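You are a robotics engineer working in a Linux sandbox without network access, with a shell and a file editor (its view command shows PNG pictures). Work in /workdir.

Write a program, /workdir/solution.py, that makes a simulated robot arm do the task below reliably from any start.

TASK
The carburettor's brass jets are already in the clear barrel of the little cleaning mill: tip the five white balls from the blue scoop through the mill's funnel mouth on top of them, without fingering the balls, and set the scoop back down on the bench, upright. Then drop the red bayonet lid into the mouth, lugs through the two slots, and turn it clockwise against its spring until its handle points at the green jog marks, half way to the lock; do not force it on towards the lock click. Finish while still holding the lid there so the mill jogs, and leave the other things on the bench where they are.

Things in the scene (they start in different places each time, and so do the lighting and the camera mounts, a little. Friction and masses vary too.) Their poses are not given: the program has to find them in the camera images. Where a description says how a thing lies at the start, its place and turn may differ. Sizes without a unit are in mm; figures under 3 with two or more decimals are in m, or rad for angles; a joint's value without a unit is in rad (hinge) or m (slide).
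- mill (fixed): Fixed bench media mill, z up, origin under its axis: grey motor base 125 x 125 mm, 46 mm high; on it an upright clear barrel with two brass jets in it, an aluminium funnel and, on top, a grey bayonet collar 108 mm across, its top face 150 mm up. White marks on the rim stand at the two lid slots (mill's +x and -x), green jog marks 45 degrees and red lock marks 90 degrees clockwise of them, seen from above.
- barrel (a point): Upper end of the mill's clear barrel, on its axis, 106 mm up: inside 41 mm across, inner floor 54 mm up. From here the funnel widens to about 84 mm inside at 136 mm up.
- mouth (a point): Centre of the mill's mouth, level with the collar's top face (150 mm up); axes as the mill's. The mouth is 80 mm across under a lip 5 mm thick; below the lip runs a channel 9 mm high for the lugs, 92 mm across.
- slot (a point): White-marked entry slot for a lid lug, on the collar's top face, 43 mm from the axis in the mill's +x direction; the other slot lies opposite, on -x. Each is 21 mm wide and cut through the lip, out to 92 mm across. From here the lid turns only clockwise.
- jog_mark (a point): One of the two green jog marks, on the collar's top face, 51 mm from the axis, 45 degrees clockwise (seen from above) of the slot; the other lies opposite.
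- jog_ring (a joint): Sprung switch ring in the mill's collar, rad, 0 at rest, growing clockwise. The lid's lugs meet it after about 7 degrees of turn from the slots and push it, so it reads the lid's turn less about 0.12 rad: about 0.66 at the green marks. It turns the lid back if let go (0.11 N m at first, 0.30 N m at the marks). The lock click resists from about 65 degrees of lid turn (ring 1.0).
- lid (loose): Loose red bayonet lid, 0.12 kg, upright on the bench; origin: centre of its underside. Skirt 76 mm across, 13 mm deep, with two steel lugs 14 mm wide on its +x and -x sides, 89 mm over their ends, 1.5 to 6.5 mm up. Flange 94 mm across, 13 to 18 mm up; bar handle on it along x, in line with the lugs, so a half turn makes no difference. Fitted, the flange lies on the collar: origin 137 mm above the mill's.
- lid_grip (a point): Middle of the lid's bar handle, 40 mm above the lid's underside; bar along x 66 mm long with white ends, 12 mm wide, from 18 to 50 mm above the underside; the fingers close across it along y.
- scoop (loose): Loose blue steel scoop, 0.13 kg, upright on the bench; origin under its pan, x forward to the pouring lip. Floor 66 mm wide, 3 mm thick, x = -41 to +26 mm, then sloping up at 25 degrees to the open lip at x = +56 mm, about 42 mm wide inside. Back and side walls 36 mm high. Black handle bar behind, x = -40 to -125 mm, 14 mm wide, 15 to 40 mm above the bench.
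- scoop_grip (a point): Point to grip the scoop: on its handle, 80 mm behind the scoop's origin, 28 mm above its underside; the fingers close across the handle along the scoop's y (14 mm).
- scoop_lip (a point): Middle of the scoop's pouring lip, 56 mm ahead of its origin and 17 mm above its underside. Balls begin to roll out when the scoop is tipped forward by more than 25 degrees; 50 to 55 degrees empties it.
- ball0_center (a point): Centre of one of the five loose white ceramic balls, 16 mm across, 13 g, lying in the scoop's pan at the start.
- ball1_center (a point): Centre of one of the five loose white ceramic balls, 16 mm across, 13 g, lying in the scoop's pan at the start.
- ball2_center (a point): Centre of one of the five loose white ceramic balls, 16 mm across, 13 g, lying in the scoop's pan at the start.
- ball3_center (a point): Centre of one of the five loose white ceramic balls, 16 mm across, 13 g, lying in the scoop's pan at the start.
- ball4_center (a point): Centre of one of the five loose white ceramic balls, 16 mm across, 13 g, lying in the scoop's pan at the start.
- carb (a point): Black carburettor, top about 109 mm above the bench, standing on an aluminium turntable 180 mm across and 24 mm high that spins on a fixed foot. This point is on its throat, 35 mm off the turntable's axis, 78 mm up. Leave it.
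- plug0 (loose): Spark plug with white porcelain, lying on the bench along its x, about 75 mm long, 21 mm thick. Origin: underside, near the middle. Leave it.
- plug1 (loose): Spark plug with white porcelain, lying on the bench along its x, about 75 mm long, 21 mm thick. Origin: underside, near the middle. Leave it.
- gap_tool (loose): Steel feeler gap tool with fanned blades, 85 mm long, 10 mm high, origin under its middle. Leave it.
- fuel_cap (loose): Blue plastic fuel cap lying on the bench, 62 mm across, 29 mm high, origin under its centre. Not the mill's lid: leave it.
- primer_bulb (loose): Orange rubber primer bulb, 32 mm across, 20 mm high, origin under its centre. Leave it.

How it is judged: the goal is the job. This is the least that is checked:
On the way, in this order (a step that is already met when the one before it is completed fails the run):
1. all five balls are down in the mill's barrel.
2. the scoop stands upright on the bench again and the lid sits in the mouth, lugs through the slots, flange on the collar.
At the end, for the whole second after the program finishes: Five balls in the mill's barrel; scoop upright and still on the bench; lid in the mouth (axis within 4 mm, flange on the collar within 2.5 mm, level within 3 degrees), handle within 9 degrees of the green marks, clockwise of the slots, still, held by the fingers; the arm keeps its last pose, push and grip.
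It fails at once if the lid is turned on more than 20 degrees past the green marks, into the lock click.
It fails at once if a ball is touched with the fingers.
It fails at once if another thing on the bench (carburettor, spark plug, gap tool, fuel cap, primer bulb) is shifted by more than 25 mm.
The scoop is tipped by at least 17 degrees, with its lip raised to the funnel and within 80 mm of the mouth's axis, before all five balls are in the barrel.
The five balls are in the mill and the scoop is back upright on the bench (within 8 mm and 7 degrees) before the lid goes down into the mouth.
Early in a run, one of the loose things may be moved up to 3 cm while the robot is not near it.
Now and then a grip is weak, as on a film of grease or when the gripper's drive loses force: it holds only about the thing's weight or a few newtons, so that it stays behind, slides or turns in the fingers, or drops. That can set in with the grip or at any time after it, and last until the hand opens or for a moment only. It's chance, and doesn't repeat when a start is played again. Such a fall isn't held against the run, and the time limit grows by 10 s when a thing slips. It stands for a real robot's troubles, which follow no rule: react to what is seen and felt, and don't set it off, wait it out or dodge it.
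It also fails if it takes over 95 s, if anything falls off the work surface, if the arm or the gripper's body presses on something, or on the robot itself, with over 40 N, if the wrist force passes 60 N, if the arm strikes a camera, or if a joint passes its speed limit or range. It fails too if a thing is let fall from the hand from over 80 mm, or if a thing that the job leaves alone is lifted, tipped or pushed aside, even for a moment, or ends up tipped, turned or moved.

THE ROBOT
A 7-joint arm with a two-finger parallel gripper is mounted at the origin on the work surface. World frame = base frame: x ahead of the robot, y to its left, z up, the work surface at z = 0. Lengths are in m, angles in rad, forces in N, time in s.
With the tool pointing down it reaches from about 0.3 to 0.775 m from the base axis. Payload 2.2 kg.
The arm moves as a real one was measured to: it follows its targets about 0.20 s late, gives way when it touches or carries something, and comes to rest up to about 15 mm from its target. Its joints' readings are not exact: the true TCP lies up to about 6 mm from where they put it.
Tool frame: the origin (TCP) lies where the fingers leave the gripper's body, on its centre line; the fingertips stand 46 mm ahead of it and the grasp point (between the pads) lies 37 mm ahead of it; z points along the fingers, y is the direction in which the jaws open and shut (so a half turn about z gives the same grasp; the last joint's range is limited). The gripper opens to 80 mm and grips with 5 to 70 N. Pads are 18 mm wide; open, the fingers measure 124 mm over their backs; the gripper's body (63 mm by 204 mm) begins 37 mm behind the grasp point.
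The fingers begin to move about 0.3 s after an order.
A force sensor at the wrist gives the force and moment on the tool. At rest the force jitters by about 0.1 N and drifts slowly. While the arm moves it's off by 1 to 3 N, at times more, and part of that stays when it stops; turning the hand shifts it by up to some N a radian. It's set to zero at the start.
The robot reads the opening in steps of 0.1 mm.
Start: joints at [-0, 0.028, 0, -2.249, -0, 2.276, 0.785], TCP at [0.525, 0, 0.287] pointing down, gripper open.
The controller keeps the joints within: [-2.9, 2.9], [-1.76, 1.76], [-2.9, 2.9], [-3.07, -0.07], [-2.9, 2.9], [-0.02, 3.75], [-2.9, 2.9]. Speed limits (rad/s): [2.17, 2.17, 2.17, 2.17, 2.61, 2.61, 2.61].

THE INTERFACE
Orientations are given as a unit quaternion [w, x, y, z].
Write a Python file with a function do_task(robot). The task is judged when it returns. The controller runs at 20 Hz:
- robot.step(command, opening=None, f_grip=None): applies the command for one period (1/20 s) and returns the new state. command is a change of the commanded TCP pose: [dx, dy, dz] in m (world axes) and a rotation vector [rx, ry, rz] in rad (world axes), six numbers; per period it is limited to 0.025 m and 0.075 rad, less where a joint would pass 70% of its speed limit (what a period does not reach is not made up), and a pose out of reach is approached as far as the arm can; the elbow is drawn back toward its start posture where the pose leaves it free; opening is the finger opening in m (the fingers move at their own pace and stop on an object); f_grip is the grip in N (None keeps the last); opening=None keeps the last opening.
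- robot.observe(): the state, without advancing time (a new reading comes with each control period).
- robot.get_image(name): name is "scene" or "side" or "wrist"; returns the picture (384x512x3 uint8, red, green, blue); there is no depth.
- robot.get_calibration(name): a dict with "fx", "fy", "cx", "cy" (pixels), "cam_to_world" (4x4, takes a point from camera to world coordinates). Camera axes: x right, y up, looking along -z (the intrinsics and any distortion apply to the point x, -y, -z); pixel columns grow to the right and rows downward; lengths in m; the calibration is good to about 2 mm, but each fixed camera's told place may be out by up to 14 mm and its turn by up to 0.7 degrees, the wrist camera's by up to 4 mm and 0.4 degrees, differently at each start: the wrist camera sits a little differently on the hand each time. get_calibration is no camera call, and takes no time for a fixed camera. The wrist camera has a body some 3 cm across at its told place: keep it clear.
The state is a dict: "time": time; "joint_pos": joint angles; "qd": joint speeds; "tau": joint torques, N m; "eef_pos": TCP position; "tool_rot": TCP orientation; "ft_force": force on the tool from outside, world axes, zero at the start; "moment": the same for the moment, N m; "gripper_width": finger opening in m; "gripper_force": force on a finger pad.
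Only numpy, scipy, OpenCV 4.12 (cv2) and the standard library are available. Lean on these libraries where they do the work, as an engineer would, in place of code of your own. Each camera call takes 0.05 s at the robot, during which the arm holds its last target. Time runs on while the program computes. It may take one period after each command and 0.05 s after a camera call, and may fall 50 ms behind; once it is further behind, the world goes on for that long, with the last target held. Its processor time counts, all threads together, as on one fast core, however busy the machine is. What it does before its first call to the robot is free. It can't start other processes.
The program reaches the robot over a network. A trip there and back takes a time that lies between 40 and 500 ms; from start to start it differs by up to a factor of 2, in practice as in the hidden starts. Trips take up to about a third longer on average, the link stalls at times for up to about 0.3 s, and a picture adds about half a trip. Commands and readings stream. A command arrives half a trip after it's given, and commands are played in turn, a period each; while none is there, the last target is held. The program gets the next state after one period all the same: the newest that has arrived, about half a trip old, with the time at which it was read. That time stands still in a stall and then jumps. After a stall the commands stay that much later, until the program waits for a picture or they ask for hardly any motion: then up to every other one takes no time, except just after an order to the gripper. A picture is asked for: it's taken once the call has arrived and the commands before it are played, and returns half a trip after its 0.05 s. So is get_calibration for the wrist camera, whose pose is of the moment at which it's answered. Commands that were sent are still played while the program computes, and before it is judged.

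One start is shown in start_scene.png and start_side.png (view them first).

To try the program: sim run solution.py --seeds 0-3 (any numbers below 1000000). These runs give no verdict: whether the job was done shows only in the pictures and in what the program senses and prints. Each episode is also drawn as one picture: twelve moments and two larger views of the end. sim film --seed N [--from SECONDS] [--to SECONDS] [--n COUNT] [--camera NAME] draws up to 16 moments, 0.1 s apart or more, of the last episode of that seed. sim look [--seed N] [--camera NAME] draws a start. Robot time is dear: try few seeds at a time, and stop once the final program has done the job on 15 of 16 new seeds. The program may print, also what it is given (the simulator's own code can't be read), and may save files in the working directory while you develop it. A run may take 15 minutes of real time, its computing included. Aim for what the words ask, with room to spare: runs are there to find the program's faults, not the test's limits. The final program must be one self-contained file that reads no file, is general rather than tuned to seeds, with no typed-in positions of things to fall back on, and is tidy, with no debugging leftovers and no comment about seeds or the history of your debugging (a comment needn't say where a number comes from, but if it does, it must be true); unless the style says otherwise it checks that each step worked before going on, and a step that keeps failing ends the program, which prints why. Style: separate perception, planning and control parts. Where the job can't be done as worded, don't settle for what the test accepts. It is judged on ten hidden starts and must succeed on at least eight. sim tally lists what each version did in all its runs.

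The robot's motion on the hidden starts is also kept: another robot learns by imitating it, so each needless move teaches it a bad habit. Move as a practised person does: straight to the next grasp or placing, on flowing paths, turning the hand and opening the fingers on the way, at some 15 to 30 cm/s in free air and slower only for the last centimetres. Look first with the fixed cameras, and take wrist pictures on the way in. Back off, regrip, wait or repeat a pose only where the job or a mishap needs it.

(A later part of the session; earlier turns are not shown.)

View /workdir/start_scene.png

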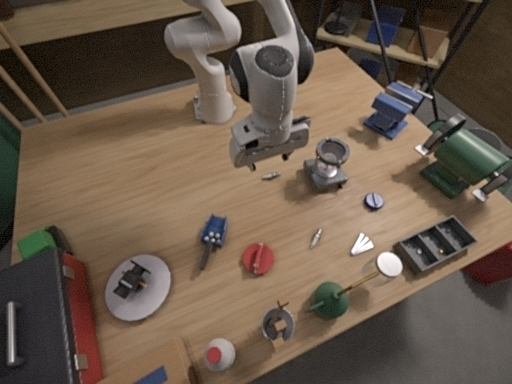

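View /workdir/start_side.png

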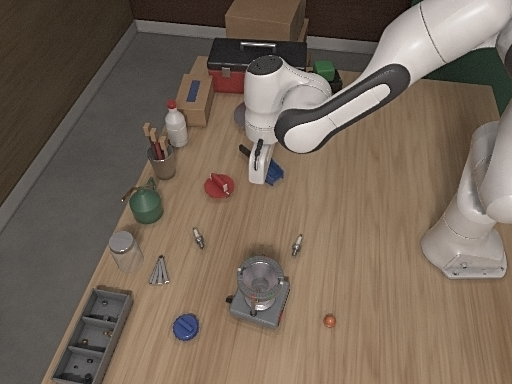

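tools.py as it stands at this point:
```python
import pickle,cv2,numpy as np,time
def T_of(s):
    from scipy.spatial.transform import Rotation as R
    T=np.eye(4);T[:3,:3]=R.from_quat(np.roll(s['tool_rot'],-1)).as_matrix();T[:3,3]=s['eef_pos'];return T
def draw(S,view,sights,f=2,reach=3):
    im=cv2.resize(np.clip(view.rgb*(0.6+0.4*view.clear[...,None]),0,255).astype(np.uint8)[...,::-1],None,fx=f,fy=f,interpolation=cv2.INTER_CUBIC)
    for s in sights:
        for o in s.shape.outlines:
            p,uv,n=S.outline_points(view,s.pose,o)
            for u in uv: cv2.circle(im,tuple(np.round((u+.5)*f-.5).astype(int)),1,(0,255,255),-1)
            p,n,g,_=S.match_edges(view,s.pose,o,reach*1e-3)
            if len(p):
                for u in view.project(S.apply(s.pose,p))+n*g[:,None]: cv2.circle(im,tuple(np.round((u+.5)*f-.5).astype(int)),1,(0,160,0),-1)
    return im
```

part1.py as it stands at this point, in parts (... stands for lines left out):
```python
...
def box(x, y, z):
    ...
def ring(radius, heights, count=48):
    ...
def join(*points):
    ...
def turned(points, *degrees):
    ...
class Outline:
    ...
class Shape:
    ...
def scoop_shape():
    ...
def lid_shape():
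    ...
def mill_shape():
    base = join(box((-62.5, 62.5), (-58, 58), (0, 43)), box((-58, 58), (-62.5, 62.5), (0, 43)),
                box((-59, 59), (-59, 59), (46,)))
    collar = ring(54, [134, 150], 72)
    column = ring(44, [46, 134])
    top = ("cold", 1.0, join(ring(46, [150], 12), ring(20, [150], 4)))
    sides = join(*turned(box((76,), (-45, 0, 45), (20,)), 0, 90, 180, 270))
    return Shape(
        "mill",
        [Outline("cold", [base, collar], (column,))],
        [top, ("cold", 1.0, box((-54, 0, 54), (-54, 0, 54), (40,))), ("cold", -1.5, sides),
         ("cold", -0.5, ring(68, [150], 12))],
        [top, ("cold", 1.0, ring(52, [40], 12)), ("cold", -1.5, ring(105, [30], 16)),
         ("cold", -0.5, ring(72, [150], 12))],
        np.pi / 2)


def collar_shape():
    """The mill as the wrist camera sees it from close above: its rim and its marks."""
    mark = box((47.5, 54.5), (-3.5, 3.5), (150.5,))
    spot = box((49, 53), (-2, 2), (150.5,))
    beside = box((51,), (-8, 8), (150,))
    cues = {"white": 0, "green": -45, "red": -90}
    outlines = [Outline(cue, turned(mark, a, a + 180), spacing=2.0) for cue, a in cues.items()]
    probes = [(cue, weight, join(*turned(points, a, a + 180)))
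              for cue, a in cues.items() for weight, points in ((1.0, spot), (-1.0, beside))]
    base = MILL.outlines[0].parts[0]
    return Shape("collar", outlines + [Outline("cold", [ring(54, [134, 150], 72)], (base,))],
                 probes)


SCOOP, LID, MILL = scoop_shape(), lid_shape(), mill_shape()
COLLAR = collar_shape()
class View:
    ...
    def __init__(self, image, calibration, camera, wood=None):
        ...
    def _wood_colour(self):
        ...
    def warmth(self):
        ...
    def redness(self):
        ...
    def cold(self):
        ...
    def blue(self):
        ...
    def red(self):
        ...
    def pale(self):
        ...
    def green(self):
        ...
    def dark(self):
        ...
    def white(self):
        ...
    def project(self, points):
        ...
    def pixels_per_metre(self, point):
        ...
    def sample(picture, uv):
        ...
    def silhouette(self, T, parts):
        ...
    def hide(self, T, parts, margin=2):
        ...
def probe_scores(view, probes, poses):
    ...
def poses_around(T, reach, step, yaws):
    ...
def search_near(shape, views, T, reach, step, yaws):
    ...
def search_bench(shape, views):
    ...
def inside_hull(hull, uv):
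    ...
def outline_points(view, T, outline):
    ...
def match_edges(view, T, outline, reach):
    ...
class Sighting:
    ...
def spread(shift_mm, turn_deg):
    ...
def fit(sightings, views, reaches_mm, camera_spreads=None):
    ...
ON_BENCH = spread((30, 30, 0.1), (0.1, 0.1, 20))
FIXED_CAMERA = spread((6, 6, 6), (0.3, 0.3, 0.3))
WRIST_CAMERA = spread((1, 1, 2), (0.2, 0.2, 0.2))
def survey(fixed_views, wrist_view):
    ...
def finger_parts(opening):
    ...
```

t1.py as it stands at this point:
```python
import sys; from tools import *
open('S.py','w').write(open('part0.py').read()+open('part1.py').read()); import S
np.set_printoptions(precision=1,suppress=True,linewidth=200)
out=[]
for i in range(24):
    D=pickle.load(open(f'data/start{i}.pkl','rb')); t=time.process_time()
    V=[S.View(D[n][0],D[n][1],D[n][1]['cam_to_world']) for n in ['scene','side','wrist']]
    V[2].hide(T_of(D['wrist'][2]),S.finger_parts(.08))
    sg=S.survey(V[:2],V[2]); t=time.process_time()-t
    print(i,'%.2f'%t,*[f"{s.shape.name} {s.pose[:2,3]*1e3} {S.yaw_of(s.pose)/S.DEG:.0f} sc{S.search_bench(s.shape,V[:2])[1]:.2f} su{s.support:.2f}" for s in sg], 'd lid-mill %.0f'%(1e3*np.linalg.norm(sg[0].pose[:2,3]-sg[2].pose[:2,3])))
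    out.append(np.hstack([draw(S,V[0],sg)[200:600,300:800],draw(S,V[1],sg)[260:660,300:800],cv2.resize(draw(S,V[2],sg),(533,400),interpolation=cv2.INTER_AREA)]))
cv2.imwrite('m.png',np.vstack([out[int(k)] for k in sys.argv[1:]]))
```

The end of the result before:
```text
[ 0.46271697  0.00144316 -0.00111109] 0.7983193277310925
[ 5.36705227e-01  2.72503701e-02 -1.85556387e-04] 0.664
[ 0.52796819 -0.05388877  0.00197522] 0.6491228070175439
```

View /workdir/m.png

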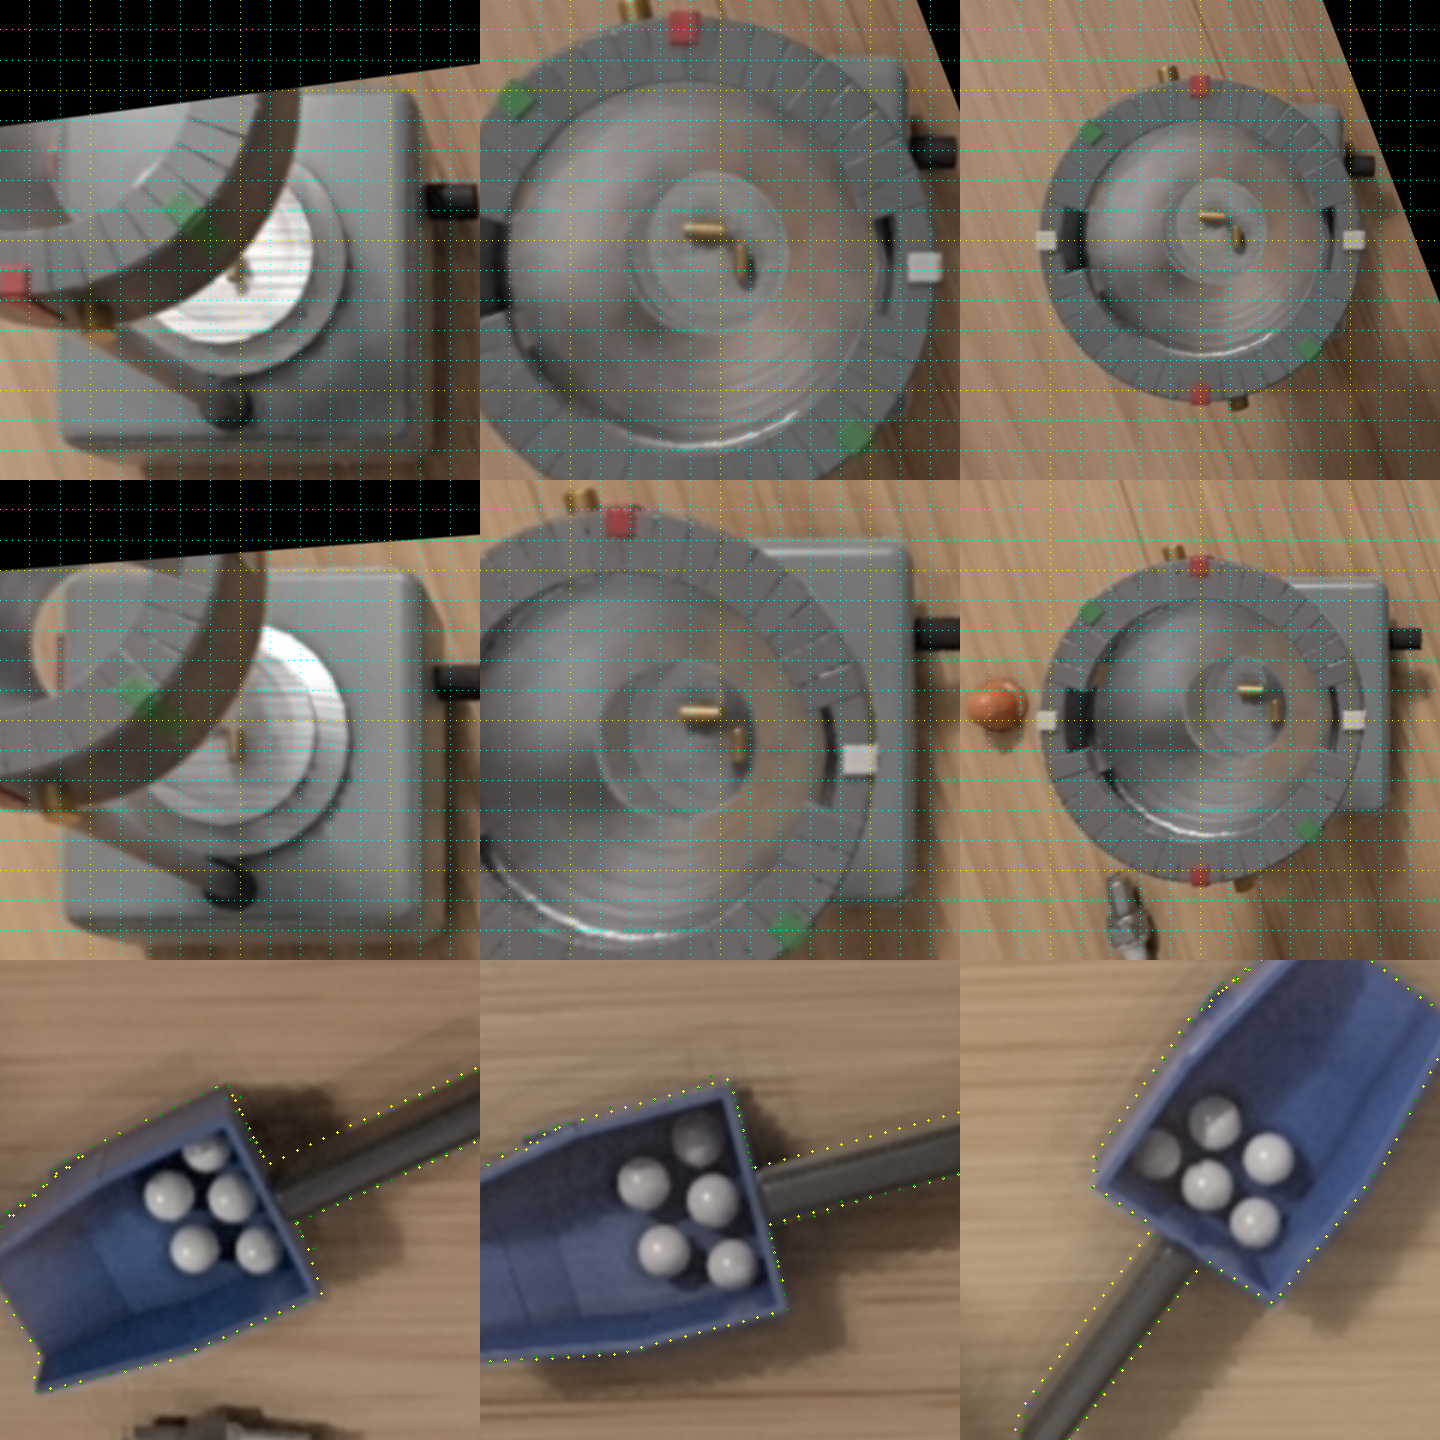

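```bash
cd /workdir; cat > t4.py <<'E'
from tools import *; import S
np.set_printoptions(precision=1,suppress=True,linewidth=200)
def rect(v,z=0):
    X,Y=np.meshgrid(np.arange(.25,.75,.001),np.arange(-.35,.4,.001),indexing='ij')
    return v.sample(v.rgb,v.project(np.dstack([X,Y,np.full_like(X,z)]))).astype(np.uint8)[::-1,::-1,::-1]
rows=[]
for f,k in [('886376',0),('873988',1),('856333',2)]:
    P=pickle.load(open(f'data/p{f}.pkl','rb'))['shots']
    V=[S.View(p[1],p[2],p[2]['cam_to_world']) for p in P]
    for v,p in zip(V,P):
        if p[0]=='wrist': v.wood=V[2].wood; v.hide(T_of(p[3]),S.finger_parts(.08))
    sg=S.survey(V[:2],S.View(P[2][1],P[2][2],P[2][2]['cam_to_world']))
    for j in [2,3,4,5]:
        for s0 in sg[1:]:
            s=S.Sighting(s0.shape,s0.pose,S.spread((10,10,4),(.3,.3,10))); S.fit([s],[V[j]],(15,8,4,3,2,1.5))
            if s.count>40: print(k,j,s.shape.name,s.pose[:3,3]*1e3,round(S.yaw_of(s.pose)/S.DEG,1),s.count)
    print((np.linalg.inv(T_of(P[3][3]))@V[3].camera)[:3,3]*1e3)
    R=[cv2.cvtColor(rect(V[j]),cv2.COLOR_BGR2GRAY) for j in [2,3,4,5]]
    rows.append(np.hstack([np.dstack([R[0],R[1],R[1]]),np.dstack([R[0],R[2],R[2]])]))
cv2.imwrite('m.png',np.vstack(rows))
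E
python3 t4.py
```

View /workdir/m.png

```text
0 2 scoop [ 495.  -230.1    2. ] -134.8 62
0 2 lid [665.2 -59.8   3.8] 62.1 47
0 4 scoop [ 494.  -229.3   -0.2] -135.1 51
0 5 scoop [ 489.3 -225.5    3.8] -134.9 139
[ 67.1   7.  -46.5]
1 2 scoop [ 598.  -191.4    4.7] 15.9 51
1 2 lid [516.6 -62.8   2.3] 76.1 77
1 3 lid [524.  -62.6   1.2] 75.8 44
1 5 scoop [ 591.3 -189.8    4.5] 14.4 58
1 5 lid [533.2 -67.9   0. ] 75.5 99
[ 67.1   7.  -46.5]
2 2 lid [573.7 -41.5   1.7] 8.5 84
2 3 lid [595.3 -30.7   0.9] 8.9 46
2 4 lid [587.5 -27.3   2. ] 8.6 107
2 5 scoop [ 449.9 -246.3    2.1] -49.9 84
2 5 lid [582.1 -26.2  -1. ] 8.0 51
[ 67.1   7.  -46.5]
```

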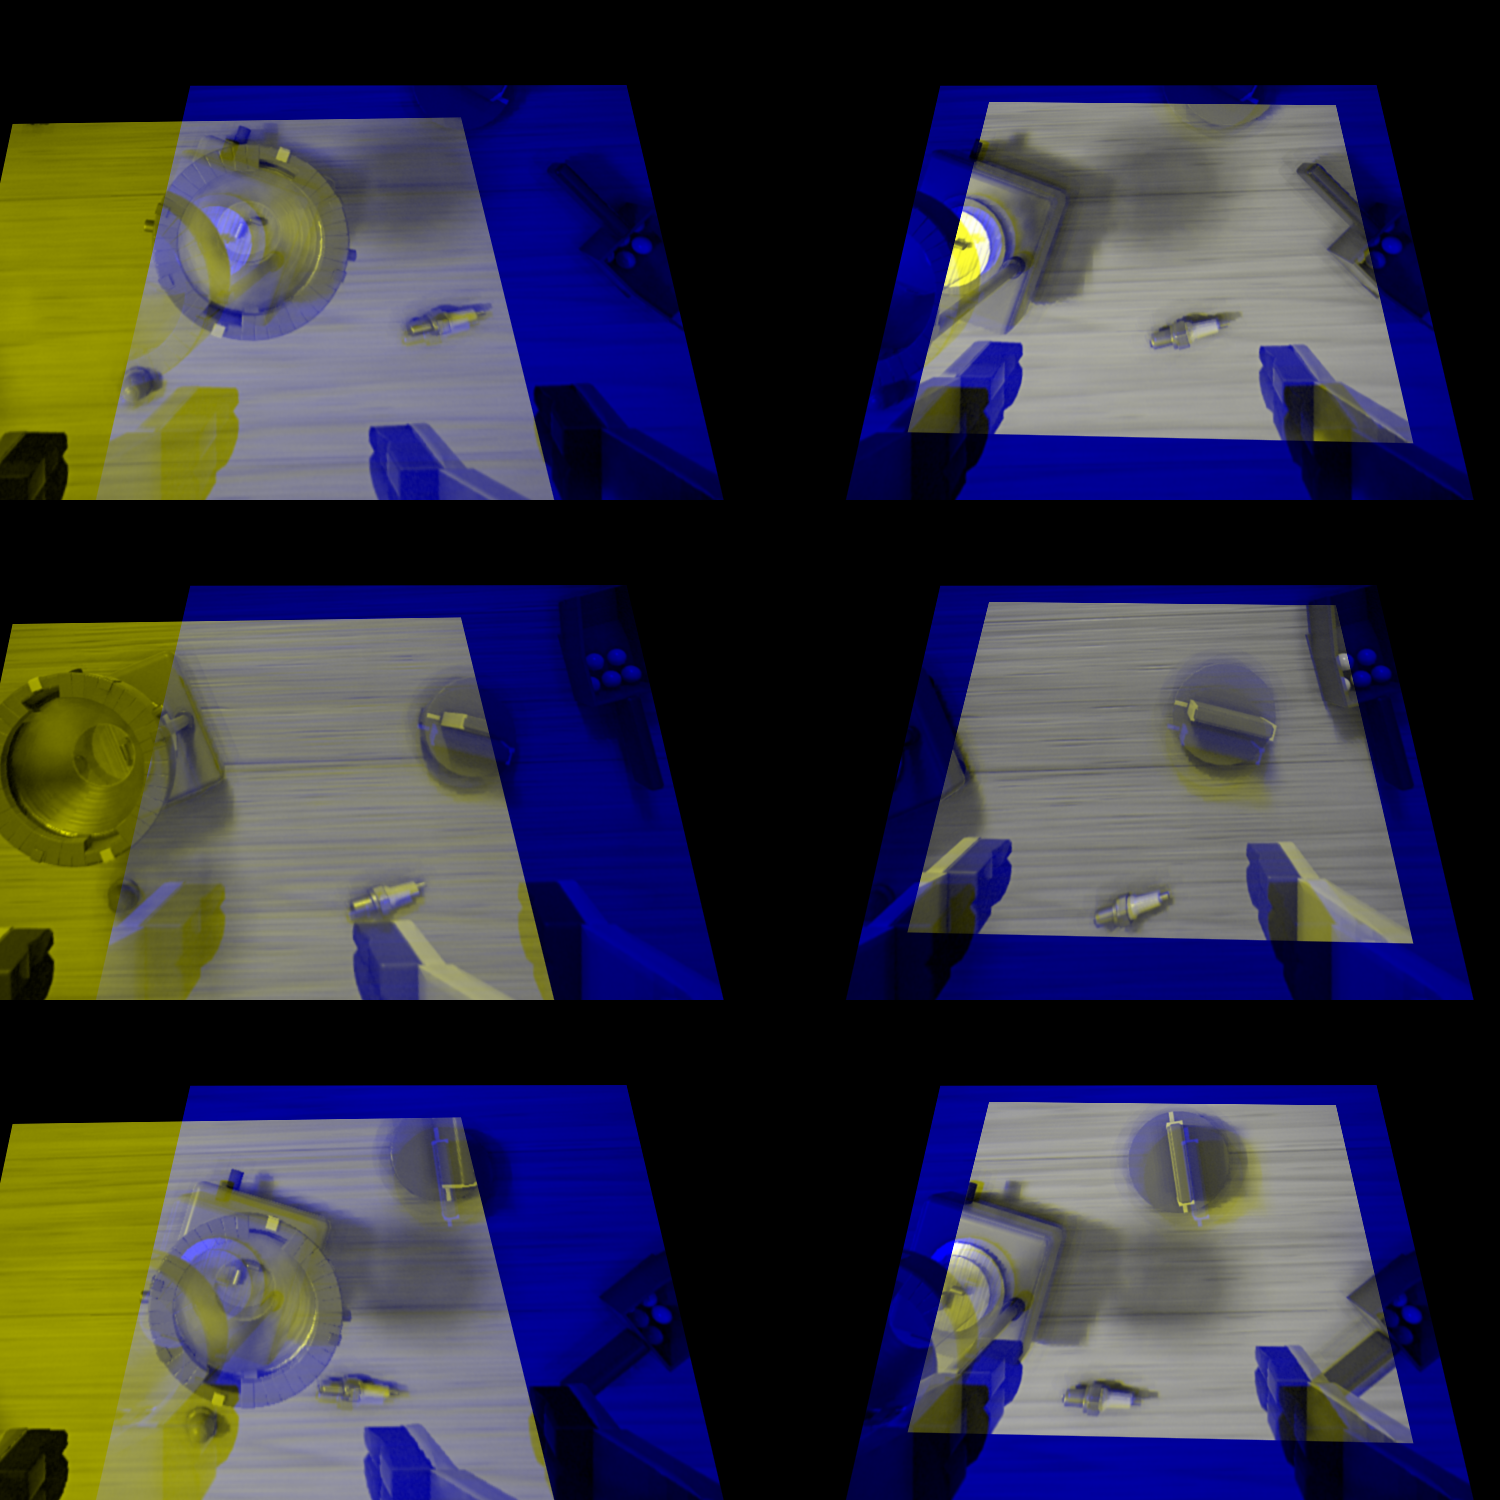

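```bash
cd /workdir; python3 - <<'E'
s=open('part1.py').read()
a=s.index("    base = join(box((-62.5"); b=s.index('    top = ("cold"')
s=s[:a]+'''    base = join(box((-60, 60), (-55, 55), (44,)), box((-55, 55), (-60, 60), (44,)))
    rim = ring(54, [150], 72)
    column = join(ring(54, [134, 150], 24), ring(44, [46], 24))
'''+s[b:]
s=s.replace('[Outline("cold", [base, collar], (column,))]','[Outline("cold", [base], (column,)), Outline("cold", [rim], (base,))]')
s=s.replace('''outlines + [Outline("cold", [ring(54, [134, 150], 72)], (base,))],
                 probes)''','outlines + MILL.outlines[1:], probes)').replace("    base = MILL.outlines[0].parts[0]\n","")
open('part1.py','w').write(s)
E
cat > t5.py <<'E'
import sys; from tools import *
open('S.py','w').write(open('part0.py').read()+open('part1.py').read()); import S
np.set_printoptions(precision=1,suppress=True,linewidth=200)
M=[];CC=[]
for i in range(24):
    D=pickle.load(open(f'data/start{i}.pkl','rb'))
    V=[S.View(D[n][0],D[n][1],D[n][1]['cam_to_world']) for n in ['scene','side','wrist']]
    V[2].hide(T_of(D['wrist'][2]),S.finger_parts(.08))
    C=[v.camera.copy() for v in V]
    S.WRIST_CAMERA=S.spread((10,10,10),(3,3,3))
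    sg=S.survey(V[:2],V[2])
    d=np.array([S.difference(v.camera,c)*[1e3,1e3,1e3,57.3,57.3,57.3] for v,c in zip(V,C)]); CC.append(d)
    print(i,*d,[round(s.support,2) for s in sg])
print(np.mean(CC,0),np.std(CC,0))
E
python3 t5.py
```

```text
0 [-1.1  4.2 -9.6 -0.1 -0.1 -0.1] [ 1.6 -6.  -0.9 -0.3 -0.1  0.1] [-2.9  7.8 -5.7 -0.1  0.4 -1.6] [0.71, 0.67, 0.8]
1 [-6.4  8.  -5.7  0.   0.2 -0.1] [ 6.2 -4.2 -3.   0.1 -0.1  0.2] [ -0.1 -12.    5.4   3.6  -0.4  -2.5] [0.92, 0.6, 0.74]
2 [ 7.5 -0.   4.1  0.  -0.2 -0.2] [-5.9 -2.7 -0.6 -0.1  0.2 -0.1] [-4.3  8.8 -1.4  1.2 -0.8 -1.5] [0.63, 0.86, 0.76]
3 [-0.2  0.8  1.7 -0.1  0.  -0.3] [-1.6 -3.4 -2.5  0.2  0.1  0.3] [ 4.6  7.9 -6.9 -0.4  1.4 -1.9] [0.65, 0.73, 0.75]
4 [ 1.8  3.1 -5.9 -0.1 -0.2 -0.3] [-0.1 -4.4 -2.8 -0.1 -0.   0.2] [-6.9  4.7 -2.1  0.6  0.4 -2.4] [0.84, 0.75, 0.7]
5 [-0.4  4.4 -3.6  0.  -0.  -0.1] [ 2.6 -6.5 -4.4 -0.1  0.   0.1] [-7.2  6.2 -0.4 -0.  -0.3 -1.6] [0.94, 0.82, 0.75]
6 [-0.2  4.3 -6.3 -0.1 -0.  -0.3] [ 2.5 -6.8 -3.7 -0.1 -0.   0.3] [-9.3  7.9 -3.9  0.4 -1.8 -1.7] [0.76, 0.8, 0.6]
7 [ 2.9  4.2 -5.4  0.1 -0.2  0.1] [ 1.5 -6.3 -6.4 -0.1  0.  -0.2] [-12.6   4.9  -5.3   1.5  -1.3  -2.4] [0.81, 0.72, 0.68]
8 [-6.5  1.6  3.5  0.2  0.3  0.1] [ 5.5  1.  -7.2  0.3 -0.2  0.1] [  2.3 -11.1  -2.2   2.2   0.6  -1.9] [0.78, 0.67, 0.79]
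9 [ 2.2  4.2 -5.1  0.1 -0.2 -0. ] [ 0.1 -8.6  4.1 -0.4 -0.1 -0.1] [-8.4 14.  -8.8  0.3 -0.2 -1.5] [0.77, 0.8, 0.6]
10 [-1.4  3.6 -5.3  0.1 -0.  -0. ] [ 1.  -7.8 -2.4 -0.1 -0.1 -0. ] [-0.5 13.  -3.   0.3 -0.1 -1.5] [0.81, 0.79, 0.77]
11 [ 6.8  4.6  4.2  0.3 -0.2 -0.2] [-6.6 -4.3 -6.2 -0.   0.4 -0.1] [ 1.7 -0.8  1.6  1.6  0.4 -1.6] [0.83, 0.79, 0.75]
12 [-1.1  3.9  7.5  0.3  0.2  0.1] [ 2.1 -3.5 -6.8 -0.   0.1 -0.1] [ 0.  -2.7 -1.7  2.2  1.7 -0.9] [0.77, 0.78, 0.67]
13 [ 0.3  0.8  0.1 -0.  -0.  -0. ] [ 2.5 -2.5 -0.5  0.1 -0.2  0.1] [-9.4  4.6 -3.8  0.7 -0.3 -2.1] [0.79, 0.74, 0.72]
14 [ 3.  -0.6 -5.1 -0.1 -0.1 -0. ] [-3.2 -1.7 -4.7  0.1  0.2 -0.1] [ 1.8  6.  -5.7  0.8  0.6 -1.5] [0.86, 0.72, 0.73]
15 [-2.1  4.6 -4.1  0.1  0.  -0. ] [ 3.7 -5.6  2.  -0.2 -0.1  0.1] [-5.3  2.9 -1.3  1.1  0.2 -2. ] [0.7, 0.61, 0.64]
16 [ 0.9 -3.   2.2 -0.  -0.   0.2] [ 2.1  0.1 -4.8  0.3  0.1 -0.1] [-8.1  6.3 -7.2  0.4 -2.2 -1.4] [0.71, 0.59, 0.74]
17 [-2.4 -1.1 -2.2 -0.1  0.  -0. ] [ 4.7 -2.6 -4.3  0.2 -0.2  0.2] [-8.8  9.4 -8.  -0.2 -0.8 -1. ] [0.81, 0.77, 0.74]
18 [-1.8  4.8  2.   0.2  0.1  0. ] [ 4.5 -4.9 -1.5 -0.2 -0.1  0. ] [-8.4 -0.8  1.2  3.3 -1.6 -1.3] [0.7, 0.71, 0.75]
19 [ 8.9 -0.3  0.3  0.1 -0.3 -0.2] [-6.4 -3.2 -3.7  0.1  0.2 -0.1] [-7.4  7.9 -0.9  0.8 -0.7 -1.6] [0.81, 0.82, 0.77]
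20 [ 0.3  3.1 -0.2  0.2 -0.1  0.1] [-2.1 -1.5 -0.3  0.1  0.2 -0.2] [ 4.9 -4.3 -1.7  1.9  1.2 -1.7] [0.52, 0.85, 0.81]
21 [-3.1  3.3 -7.7 -0.1  0.  -0.2] [ 4.4 -5.   0.4 -0.1 -0.2  0.3] [-6.7  6.8 -3.8  0.1  0.2 -1.7] [0.86, 0.85, 0.74]
22 [ 2.4 -1.4 -3.1 -0.2 -0.1 -0.1] [ 0.8 -1.4 -1.8 -0.  -0.   0.1] [-9.4  8.5 -4.6 -0.1  0.3 -1.4] [0.76, 0.84, 0.72]
23 [ 3.7 -1.2  2.8 -0.  -0.   0.1] [ 0.5 -2.3 -1.6  0.1 -0.1 -0.1] [-11.5   9.4  -2.7   0.   -1.2  -1.2] [0.88, 0.77, 0.7]
[[ 0.6  2.3 -1.7  0.  -0.  -0.1]
 [ 0.9 -3.9 -2.6 -0.  -0.   0. ]
 [-4.7  4.4 -3.   0.9 -0.2 -1.7]] [[3.7 2.6 4.4 0.1 0.1 0.1]
 [3.5 2.4 2.7 0.2 0.2 0.1]
 [5.1 6.5 3.2 1.1 1.  0.4]]
```

```bash
cd /workdir; cat > cal_tail.py <<'E'
def smooth_path(start, legs, window=0.55):
    poses=[start]; times=[0.0]
    for T,v,w in legs:
        d=difference(T,poses[-1]); times.append(times[-1]+max(norm(d[:3])/v,norm(d[3:])/w,1e-3)); poses.append(T)
    poses=np.array(poses); k=np.hanning(int(window*20)+2)[1:-1]; k/=k.sum()
    t=np.clip(np.arange(-len(k)+2,np.ceil(times[-1]*20)+len(k))/20,0,times[-1])
    xyz=np.array([np.interp(t,times,poses[:,i,3]) for i in range(3)]).T
    q=Slerp(times,Rotation.from_matrix(poses[:,:3,:3]))(t).as_quat()
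    q*=np.cumprod(np.r_[1,np.sign(np.sum(q[1:]*q[:-1],axis=1))])[:,None]
    f=lambda a:np.array([np.convolve(c,k,'valid') for c in a.T]).T
    xyz=f(xyz); out=np.tile(np.eye(4),(len(xyz),1,1)); out[:,:3,3]=xyz; out[:,:3,:3]=Rotation.from_quat(f(q)).as_matrix()
    return out
import pickle
def do_task(robot):
    def TT(s):
        T=np.eye(4);T[:3,:3]=Rotation.from_quat(np.roll(s['tool_rot'],-1)).as_matrix();T[:3,3]=s['eef_pos'];return T
    cur=TT(robot.observe()); D={'shots':[],'log':[],'moving':[]}
    V=[]
    for n in ['scene','side','wrist']:
        im=robot.get_image(n); c=robot.get_calibration(n); V.append(View(im,c,c['cam_to_world'])); D['shots'].append((n,im,c,robot.observe()))
    mount=inv(cur)@V[2].camera
    mill,scoop,lid=[s.pose for s in survey(V[:2],V[2])]; D['poses']=(mill,scoop,lid)
    down=pose(rotvec=(np.pi,0,0))
    def look(p,yaw,tx,ty,dist):
        T=pose(rotvec=(tx*DEG,ty*DEG,0))@upright((0,0,0),yaw*DEG)@down
        C=T@mount; T[:3,3]=p-C[:3,3]+dist*(C[:3,2]-0.17*C[:3,1]); return T
    m=mill[:3,3]+.15*UP; l=lid[:3,3]+.02*UP; s=apply(scoop,np.array([-.03,0,.02]))
    views=[(m,0,0,0,.19),(m,80,0,0,.2),(m,80,-25,20,.22),(m,0,25,0,.22),(m,-70,0,0,.2),(m,-50,0,-30,.23),(m,0,-30,0,.24),(m,0,0,25,.25),
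           (l,0,0,0,.27),(l,70,0,-15,.24),(s,70,0,0,.25),(s,0,20,0,.24),(s,-70,0,15,.24)]
    for i,v in enumerate(views):
        T=look(*v)
        legs=[(T,.22,1.0)]
        if i==8: legs=[(raised(T,.06),.22,1.0)]+legs
        for P in smooth_path(cur,legs):
            st=robot.step(difference(P,cur)); cur=P; D['log'].append((cur,st))
        im=robot.get_image('wrist'); D['moving'].append((im,robot.observe(),len(D['log'])))
        for _ in range(10): D['log'].append((cur,robot.step(np.zeros(6))))
        im=robot.get_image('wrist'); st=robot.observe(); D['shots'].append(('wrist',im,None,st))
    pickle.dump(D,open(f'data/c{int(mill[0,3]*1e3)}.pkl','wb'))
E
cat part0.py part1.py cal_tail.py > cal.py; sim run cal.py --seeds 4,10,20 | grep -v "^ *$"; ls data/c*
```

```text
seed 4: ran (36.53 s, 0.23 s of it while the program computed)
  peaks (forces smoothed over 0.04 s; joint_speed as a share of its limit): {'wrist_N': 1.28, 'joint_speed': 0.61}
seed 10: ran (36.13 s, 0.26 s of it while the program computed)
  peaks (forces smoothed over 0.04 s; joint_speed as a share of its limit): {'wrist_N': 1.28, 'joint_speed': 0.6}
seed 20: ran (37.31 s, 0.24 s of it while the program computed)
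  peaks (forces smoothed over 0.04 s; joint_speed as a share of its limit): {'wrist_N': 1.36, 'joint_speed': 0.58}
seed 4 drawn, picture: /workdir/pics/film_30_4.png
seed 10 drawn, picture: /workdir/pics/film_30_10.png
seed 20 drawn, picture: /workdir/pics/film_30_20.png
3 run
data/c493.pkl
data/c554.pkl
data/c555.pkl
```

```bash
cd /workdir; cat > kin.py <<'E'
import numpy as np
DH=[(0,.333,0),(0,0,-1),(0,.316,1),(.0825,0,1),(-.0825,.384,-1),(0,0,1),(.088,0,1)]
def fk(q,frames=False):
    T=np.eye(4);F=[]
    for (a,d,al),t in zip(DH,q):
        ca,sa=np.cos(al*np.pi/2),np.sin(al*np.pi/2);c,s=np.cos(t),np.sin(t)
        T=T@np.array([[c,-s,0,a],[s*ca,c*ca,-sa,-d*sa],[s*sa,c*sa,ca,d*ca],[0,0,0,1]]);F.append(T)
    c=np.sqrt(.5);T=T@np.array([[c,c,0,0],[-c,c,0,0],[0,0,1,.107+.0664],[0,0,0,1]])
    if frames: return T,np.array([np.r_[np.cross(f[:3,2],T[:3,3]-f[:3,3]),f[:3,2]] for f in F]).T
    return T
E
cat > t6.py <<'E'
from tools import *; import S; from kin import fk
np.set_printoptions(precision=1,suppress=True,linewidth=200)
obs=[];ims=[]
for k,f in enumerate(['554','555','493']):
    D=pickle.load(open(f'data/c{f}.pkl','rb')); P=D['shots']; cal=P[2][2]
    mount=np.linalg.inv(T_of(P[2][3]))@cal['cam_to_world']; wood=S.View(P[2][1],cal,np.eye(4)).wood
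    for j in range(2,len(P)):
        st=P[j][3]
        if k==0: print(S.difference(fk(st['joint_pos']),T_of(st))*1e3)
        v=S.View(P[j][1],cal,T_of(st)@mount,wood); v.hide(T_of(st),S.finger_parts(.08))
        if j==2: continue
        o=0 if j<11 else 2 if j<13 else 1
        sh=[S.COLLAR,S.SCOOP,S.LID][o]
        T,sc=S.search_near(sh,[v],D['poses'][o],[.02,.04,.04][o],[.002,.004,.004][o],np.arange(-8,9,2)*S.DEG)
        s=S.Sighting(sh,T,S.spread((10,10,5),(1,1,10))); S.fit([s],[v],(6,4,3,2,1.5))
        print(k,j,sh.name,round(sc,2),s.pose[:3,3]*1e3,S.rotvec_of(s.pose)/S.DEG,round(s.support,2))
        X=[];U=[];N=[]
        for ol in sh.outlines:
            p,n,g,_=S.match_edges(v,s.pose,ol,.0015)
            if len(p): X.append(p);N.append(n);U.append(v.project(S.apply(s.pose,p))+n*g[:,None])
        obs.append(dict(k=k,j=j,o=o,q=st['joint_pos'],tau=st['tau'],X=np.vstack(X),U=np.vstack(U),N=np.vstack(N),pose=s.pose,sup=s.support))
        if k==1: ims.append(draw(S,v,[s],1))
pickle.dump((obs,mount,cal),open('data/obs.pkl','wb'))
cv2.imwrite('m.png',np.vstack([np.hstack(ims[i*3:i*3+3]) for i in range(4)]))
E
python3 t6.py
```

View /workdir/m.png

```text
[-0.   0.  -0.4  0.  -0.   0. ]
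[ 0.   0.  -0.4 -0.  -0.   0. ]
0 3 collar 2.71 [562.  189.2   1. ] [ -0.4  -0.6 -17.3] 0.77
[ 0.   0.  -0.4 -0.  -0.   0. ]
0 4 collar 2.4 [559.3 188.3   0.3] [ -0.5  -0.4 -17.2] 0.86
[-0.1 -0.2 -0.3  0.   0.   0. ]
0 5 collar 2.34 [561.8 184.9   0.8] [ -0.4  -0.6 -17.9] 0.85
[-0.   0.2 -0.4  0.  -0.   0. ]
0 6 collar 1.91 [560.7 185.9  -1.2] [ -0.9  -1.1 -17.4] 0.75
[ 0.   0.  -0.4 -0.  -0.   0. ]
0 7 collar 2.2 [562.5 186.6   1.1] [ -0.6  -0.6 -17.3] 0.78
[ 0.2 -0.  -0.3 -0.   0.   0. ]
0 8 collar 2.2 [560.9 192.    2.4] [ -0.7  -0.7 -16.9] 0.84
[ 0.  -0.2 -0.3 -0.   0.   0. ]
0 9 collar 1.93 [564.6 189.1   3. ] [ -0.1  -0.2 -17.6] 0.84
[-0.2 -0.  -0.4  0.   0.   0. ]
0 10 collar 2.11 [561.6 184.2  -1.8] [ -0.4  -0.7 -17.8] 0.91
[-0.   0.  -0.4  0.  -0.   0. ]
0 11 lid 1.25 [694.4  -6.9  -0.6] [-0.1  0.1 17.2] 0.91
[ 0.1 -0.  -0.4 -0.   0.   0. ]
0 12 lid 1.3 [693.   -2.3  -0. ] [-0.7 -0.5 17.6] 0.89
[ 0.  -0.  -0.4 -0.   0.   0. ]
0 13 scoop 1.67 [ 595.5 -143.1   -1. ] [ 1.5  0.9 92.7] 0.86
[ 0.   0.1 -0.4 -0.  -0.   0. ]
0 14 scoop 1.55 [ 595.5 -144.    -2.3] [-0.4  0.4 92.9] 0.77
[-0.1  0.  -0.4  0.  -0.   0. ]
0 15 scoop 1.64 [ 595.6 -146.6   -3.4] [ 1.3  1.2 92.7] 0.74
1 3 collar 2.08 [559.7 149.3   2.2] [ -0.2  -0.3 -14.2] 0.73
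1 4 collar 2.11 [556.6 144.    1.5] [ -0.2  -0.  -14.2] 0.88
1 5 collar 2.16 [560.7 141.1   4.1] [ -0.3  -0.6 -14.7] 0.84
1 6 collar 1.74 [559.2 145.5   1.1] [ -0.5  -1.1 -14.5] 0.75
1 7 collar 2.25 [565.1 147.6   3. ] [ -0.4  -0.5 -14.2] 0.81
1 8 collar 2.06 [561.3 153.3   3.9] [ -0.7  -0.5 -13.8] 0.84
1 9 collar 2.16 [563.  150.5   2.9] [  0.1  -0.2 -14.6] 0.9
1 10 collar 2.46 [561.9 144.1   1.4] [ -0.3  -0.9 -14.8] 0.89
1 11 lid 1.28 [ 655.7 -156.1    0. ] [ 0.1  0.3 32. ] 0.85
1 12 lid 1.27 [ 654.4 -156.6    1. ] [-0.3 -0.3 32.2] 0.87
1 13 scoop 1.7 [ 505.8 -139.6   -0.7] [-1.1 -1.   2.3] 0.73
1 14 scoop 1.82 [ 505.1 -135.9   -0.3] [ 0.4 -1.6  1.8] 0.86
1 15 scoop 1.78 [ 513.5 -137.3    0.9] [ 0.6 -1.6  2. ] 0.77
2 3 collar 1.86 [495.  182.2   5.2] [-0.3 -0.6  3. ] 0.78
2 4 collar 2.34 [492.2 182.2   4.1] [-0.  -0.2  3.1] 0.87
2 5 collar 2.04 [496.7 179.2   4.1] [-0.6 -0.4  2.6] 0.86
2 6 collar 1.93 [493.3 176.    2.7] [-1.3 -0.7  2.9] 0.76
2 7 collar 1.83 [496.1 180.5   5.4] [-0.5 -0.7  3. ] 0.78
2 8 collar 1.75 [491.1 184.6   6.2] [-1.  -0.4  3.2] 0.88
2 9 collar 1.7 [497.4 185.8   6.4] [ 0.1 -0.2  2.6] 0.9
2 10 collar 2.49 [495.7 177.4   2.3] [-0.4 -0.4  2.5] 0.89
2 11 lid 1.25 [613.9 -40.8   3.4] [-0.1  0.   6.4] 0.88
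2 12 lid 1.23 [612.  -37.    4.4] [-0.3 -0.4  6.6] 0.86
2 13 scoop 1.57 [ 524.1 -239.5    3.3] [ -1.3  -0.6 -46.1] 0.72
2 14 scoop 1.46 [ 522.6 -241.4    4.3] [ -0.1  -1.3 -47.2] 0.61
2 15 scoop 1.61 [ 527.  -242.2    5.3] [ -0.1  -1.  -46.5] 0.56
```

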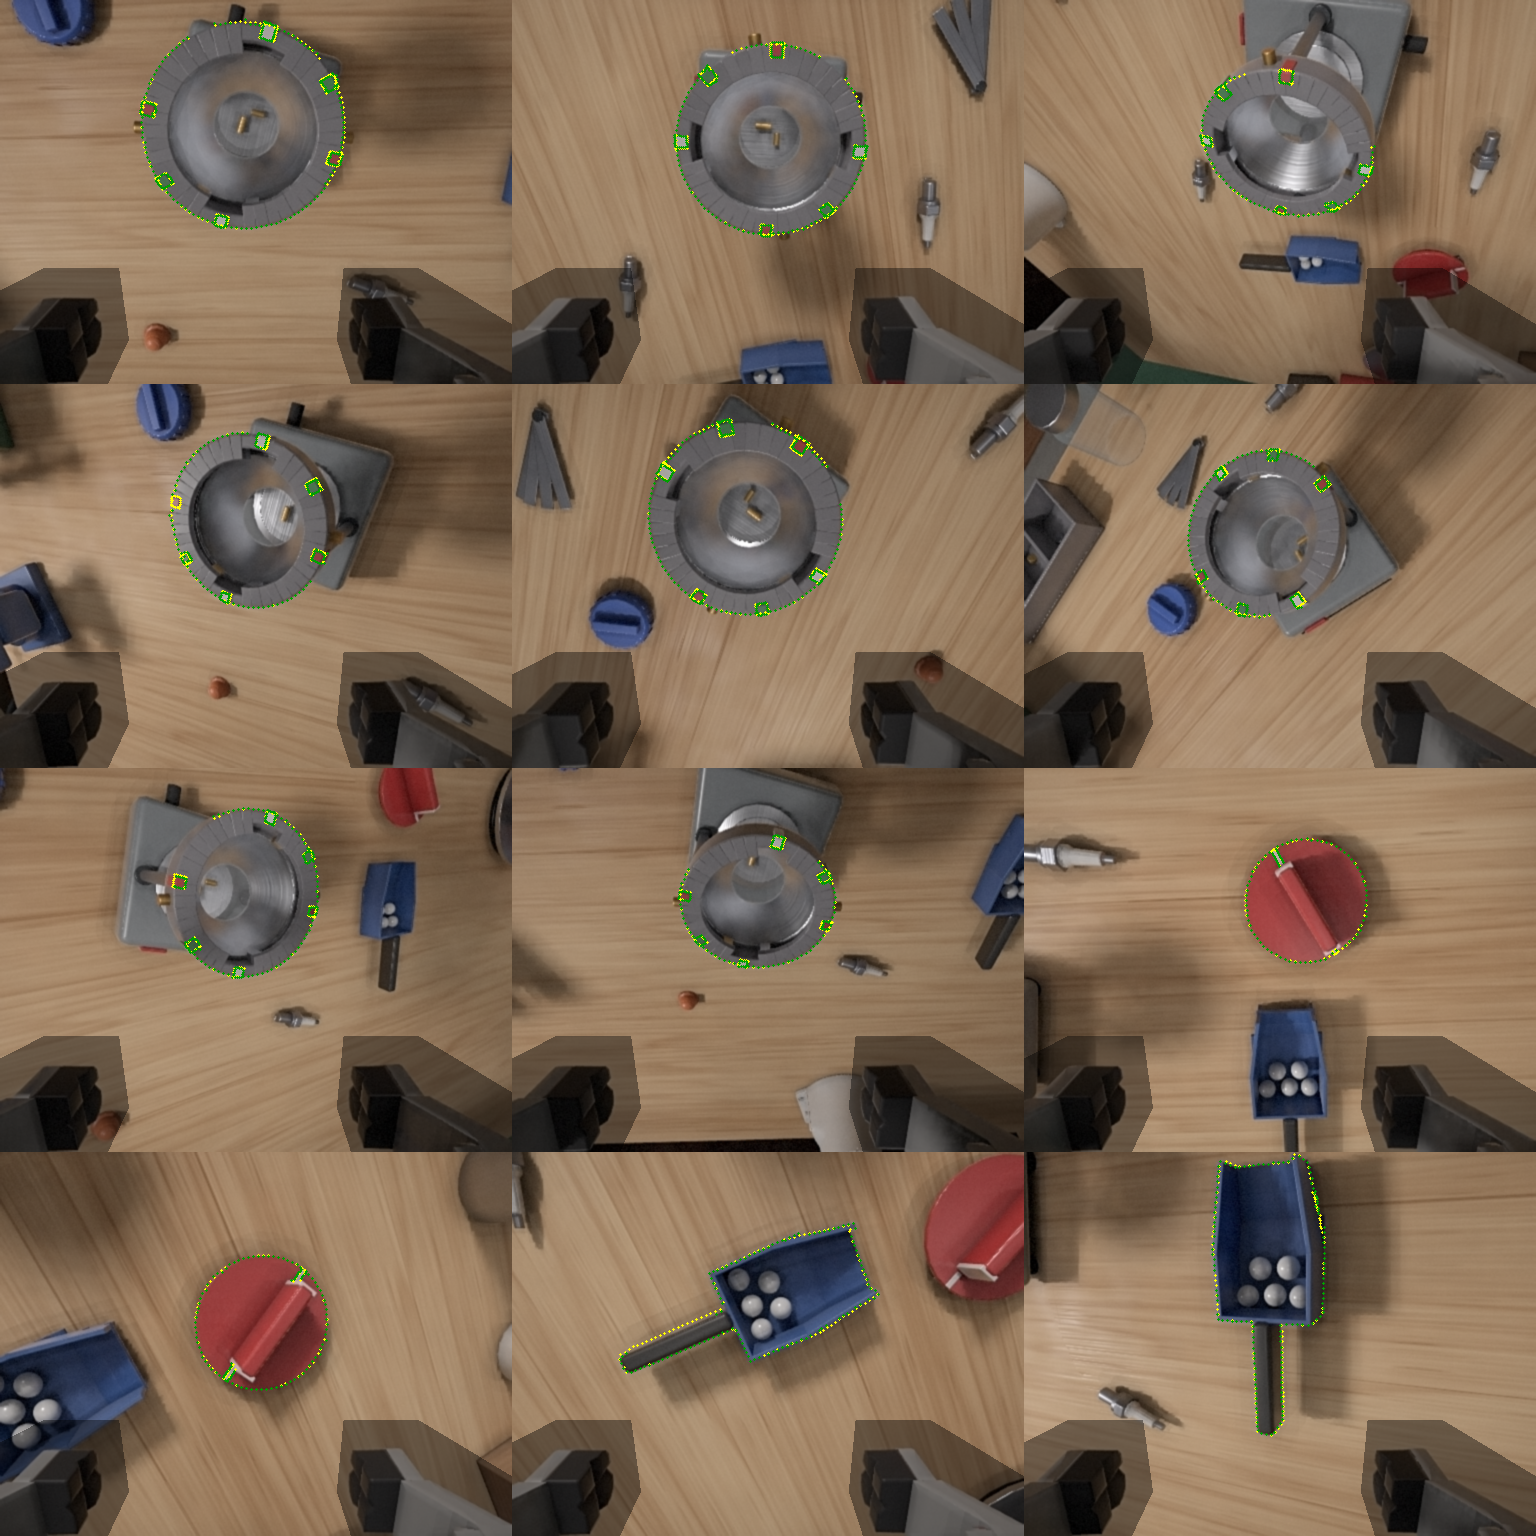

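```bash
cd /workdir; sed -i 's/.0664/.066/' kin.py; cat > t7.py <<'E'
from tools import *; import S; from kin import fk
from scipy.optimize import least_squares
np.set_printoptions(precision=2,suppress=True,linewidth=200)
obs,mount,cal=pickle.load(open('data/obs.pkl','rb'))
foc=np.array([cal['fx'],-cal['fy']]);cen=np.array([cal['cx'],cal['cy']])
ms=S.spread((2,2,2),(.2,.2,.2))
def run(mode,ks):
    base={}
    for o in obs:
        if o['k'] in ks and o['o']!=9: base.setdefault((o['k'],o['o']),o['pose'])
    keys=list(base)
    def res(x,det=False):
        dq=x[:7]*.02; r=[x[:7],x[7:25],x[25:32]*(1 if 'flex' in mode else 1e3),x[32:34]*(1 if 'intr' in mode else 1e3)]
        if 'off' not in mode: r[0]=x[:7]*1e3
        out=[]
        for o in obs:
            if o['k'] not in ks: continue
            m=x[7+6*o['k']:13+6*o['k']]*ms; i=keys.index((o['k'],o['o'])); p=x[34+3*i:37+3*i]*.01; B=base[keys[i]]
            T=S.upright((B[0,3]+p[0],B[1,3]+p[1],0),S.yaw_of(B)+p[2])
            C=fk(o['q']+dq-x[25:32]*o['tau']*2e-4)@mount@S.pose(m[:3],m[3:])
            L=S.apply(np.linalg.inv(C)@T,o['X']); n=L[:,:2]/-L[:,2:]; uv=cen+foc*n*(1+x[32]*.005+x[33]*.02*(n**2).sum(1,keepdims=True))
            e=((uv-o['U'])*o['N']).sum(1); r.append(e/3*(1 if o['o']!=1 else .4)); out.append(e.std())
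        return np.array(out) if det else np.concatenate(r)
    s=least_squares(res,np.zeros(34+3*len(keys))); cov=np.linalg.inv(s.jac.T@s.jac)
    print(mode,ks,'cost',round(s.cost),'dq deg',s.x[:7]*.02/S.DEG,'+-',np.sqrt(np.diag(cov))[:7]*.02/S.DEG,s.x[25:34]); print('   ',res(s.x,1)); print('  ',(s.x[7:25].reshape(3,6)*ms*[1e3,1e3,1e3,57.3,57.3,57.3])[ks].ravel())
run('',[0,1,2]);run('off',[0,1,2]);run('off flex',[0,1,2]);run('off flex intr',[0,1,2])
for k in range(3): run('off',[k])
E
python3 t7.py
```

```text
 [0, 1, 2] cost 2877 dq deg [ 0.   -0.    0.    0.    0.01 -0.   -0.  ] +- [0. 0. 0. 0. 0. 0. 0.] [-0. -0. -0. -0. -0.  0.  0.  0.  0.]
    [1.41 2.13 2.95 2.78 1.47 5.8  4.01 3.34 2.4  2.32 1.58 1.05 2.05 1.31 2.1  2.7  3.16 1.41 5.98 3.64 3.51 2.08 1.7  2.87 1.51 3.28 1.03 2.31 2.95 2.9  1.4  5.72 3.8  3.6  2.08 1.84 2.31 1.81 2.92]
   [ 6.09  1.55 -0.71 -0.28  1.31  0.54  7.45  4.29 -1.32 -0.21  0.97  0.48  5.66  2.78 -4.8  -0.15  1.29  0.52]
off [0, 1, 2] cost 217 dq deg [-0.    0.2   0.05 -0.    1.27 -0.43  1.03] +- [1.15 0.07 0.12 0.07 0.03 0.05 0.34] [-0.  0.  0.  0.  0.  0.  0. -0.  0.]
    [0.89 0.8  0.81 0.74 0.85 0.71 0.75 0.89 0.6  0.72 1.08 0.83 1.14 0.89 0.7  0.81 0.87 0.87 0.69 0.68 0.77 0.69 0.66 0.98 0.99 0.86 0.86 0.75 0.81 0.96 0.81 0.71 0.65 0.76 0.55 0.57 0.89 1.23 1.06]
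   [ 0.09 -1.64  1.96  0.06 -0.01  0.    1.94  1.2   1.35  0.11 -0.21 -0.06 -0.21 -0.17 -2.43  0.18 -0.04 -0.04]
off flex [0, 1, 2] cost 211 dq deg [ 0.   -0.1  -0.05 -0.13  1.3  -0.36  0.88] +- [1.15 0.13 0.14 0.14 0.03 0.07 0.35] [-0.46  0.37  0.59  0.29  0.84  0.61  0.08 -0.    0.  ]
    [0.88 0.81 0.74 0.74 0.84 0.72 0.75 0.81 0.6  0.7  1.08 0.79 1.06 0.89 0.7  0.76 0.86 0.87 0.71 0.67 0.72 0.7  0.67 0.92 0.99 0.83 0.86 0.77 0.8  0.87 0.81 0.72 0.62 0.72 0.59 0.58 0.85 1.22 1.04]
   [ 0.01 -1.47  1.97 -0.01 -0.04 -0.01  1.9   1.41  1.32  0.04 -0.23 -0.08 -0.27 -0.11 -2.55  0.14 -0.08 -0.03]
off flex intr [0, 1, 2] cost 209 dq deg [ 0.   -0.07 -0.03 -0.13  1.3  -0.38  0.88] +- [1.15 0.13 0.14 0.14 0.03 0.07 0.35] [-0.25  0.36  0.65  0.21  0.86  0.49  0.08 -1.15  0.19]
    [0.86 0.81 0.74 0.74 0.84 0.73 0.76 0.8  0.59 0.7  1.07 0.8  1.07 0.88 0.7  0.76 0.87 0.86 0.71 0.67 0.72 0.68 0.65 0.94 0.97 0.83 0.84 0.76 0.78 0.88 0.81 0.74 0.62 0.72 0.55 0.55 0.87 1.22 1.04]
   [-0.01 -1.37  1.05 -0.03 -0.05 -0.01  1.89  1.5   0.38  0.02 -0.24 -0.08 -0.3  -0.02 -3.48  0.12 -0.09 -0.04]
off [0] cost 73 dq deg [-0.    0.13  0.24 -0.06  1.27 -0.33  0.91] +- [1.15 0.13 0.25 0.13 0.04 0.09 0.54] [-0.  0.  0.  0.  0.  0.  0. -0.  0.]
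    [0.89 0.81 0.78 0.81 0.84 0.72 0.68 0.85 0.59 0.68 1.06 0.83 1.14]
   [ 0.   -1.48  1.69  0.05 -0.03 -0.04]
off [1] cost 73 dq deg [ 0.    0.22  0.07  0.02  1.25 -0.46  0.96] +- [1.15 0.14 0.26 0.14 0.05 0.1  0.55] [ 0.  0.  0.  0.  0.  0.  0. -0.  0.]
    [0.89 0.71 0.82 0.84 0.88 0.69 0.69 0.76 0.7  0.67 0.96 0.96 0.87]
   [ 2.13  1.17  1.45  0.11 -0.17 -0.06]
off [2] cost 70 dq deg [ 0.    0.23 -0.08  0.04  1.3  -0.48  0.82] +- [1.15 0.14 0.19 0.13 0.05 0.1  0.53] [-0.  0. -0.  0.  0.  0.  0. -0.  0.]
    [0.86 0.76 0.83 0.9  0.8  0.71 0.63 0.77 0.56 0.59 0.9  1.23 1.08]
   [-0.08 -0.28 -2.37  0.19 -0.04 -0.04]
```

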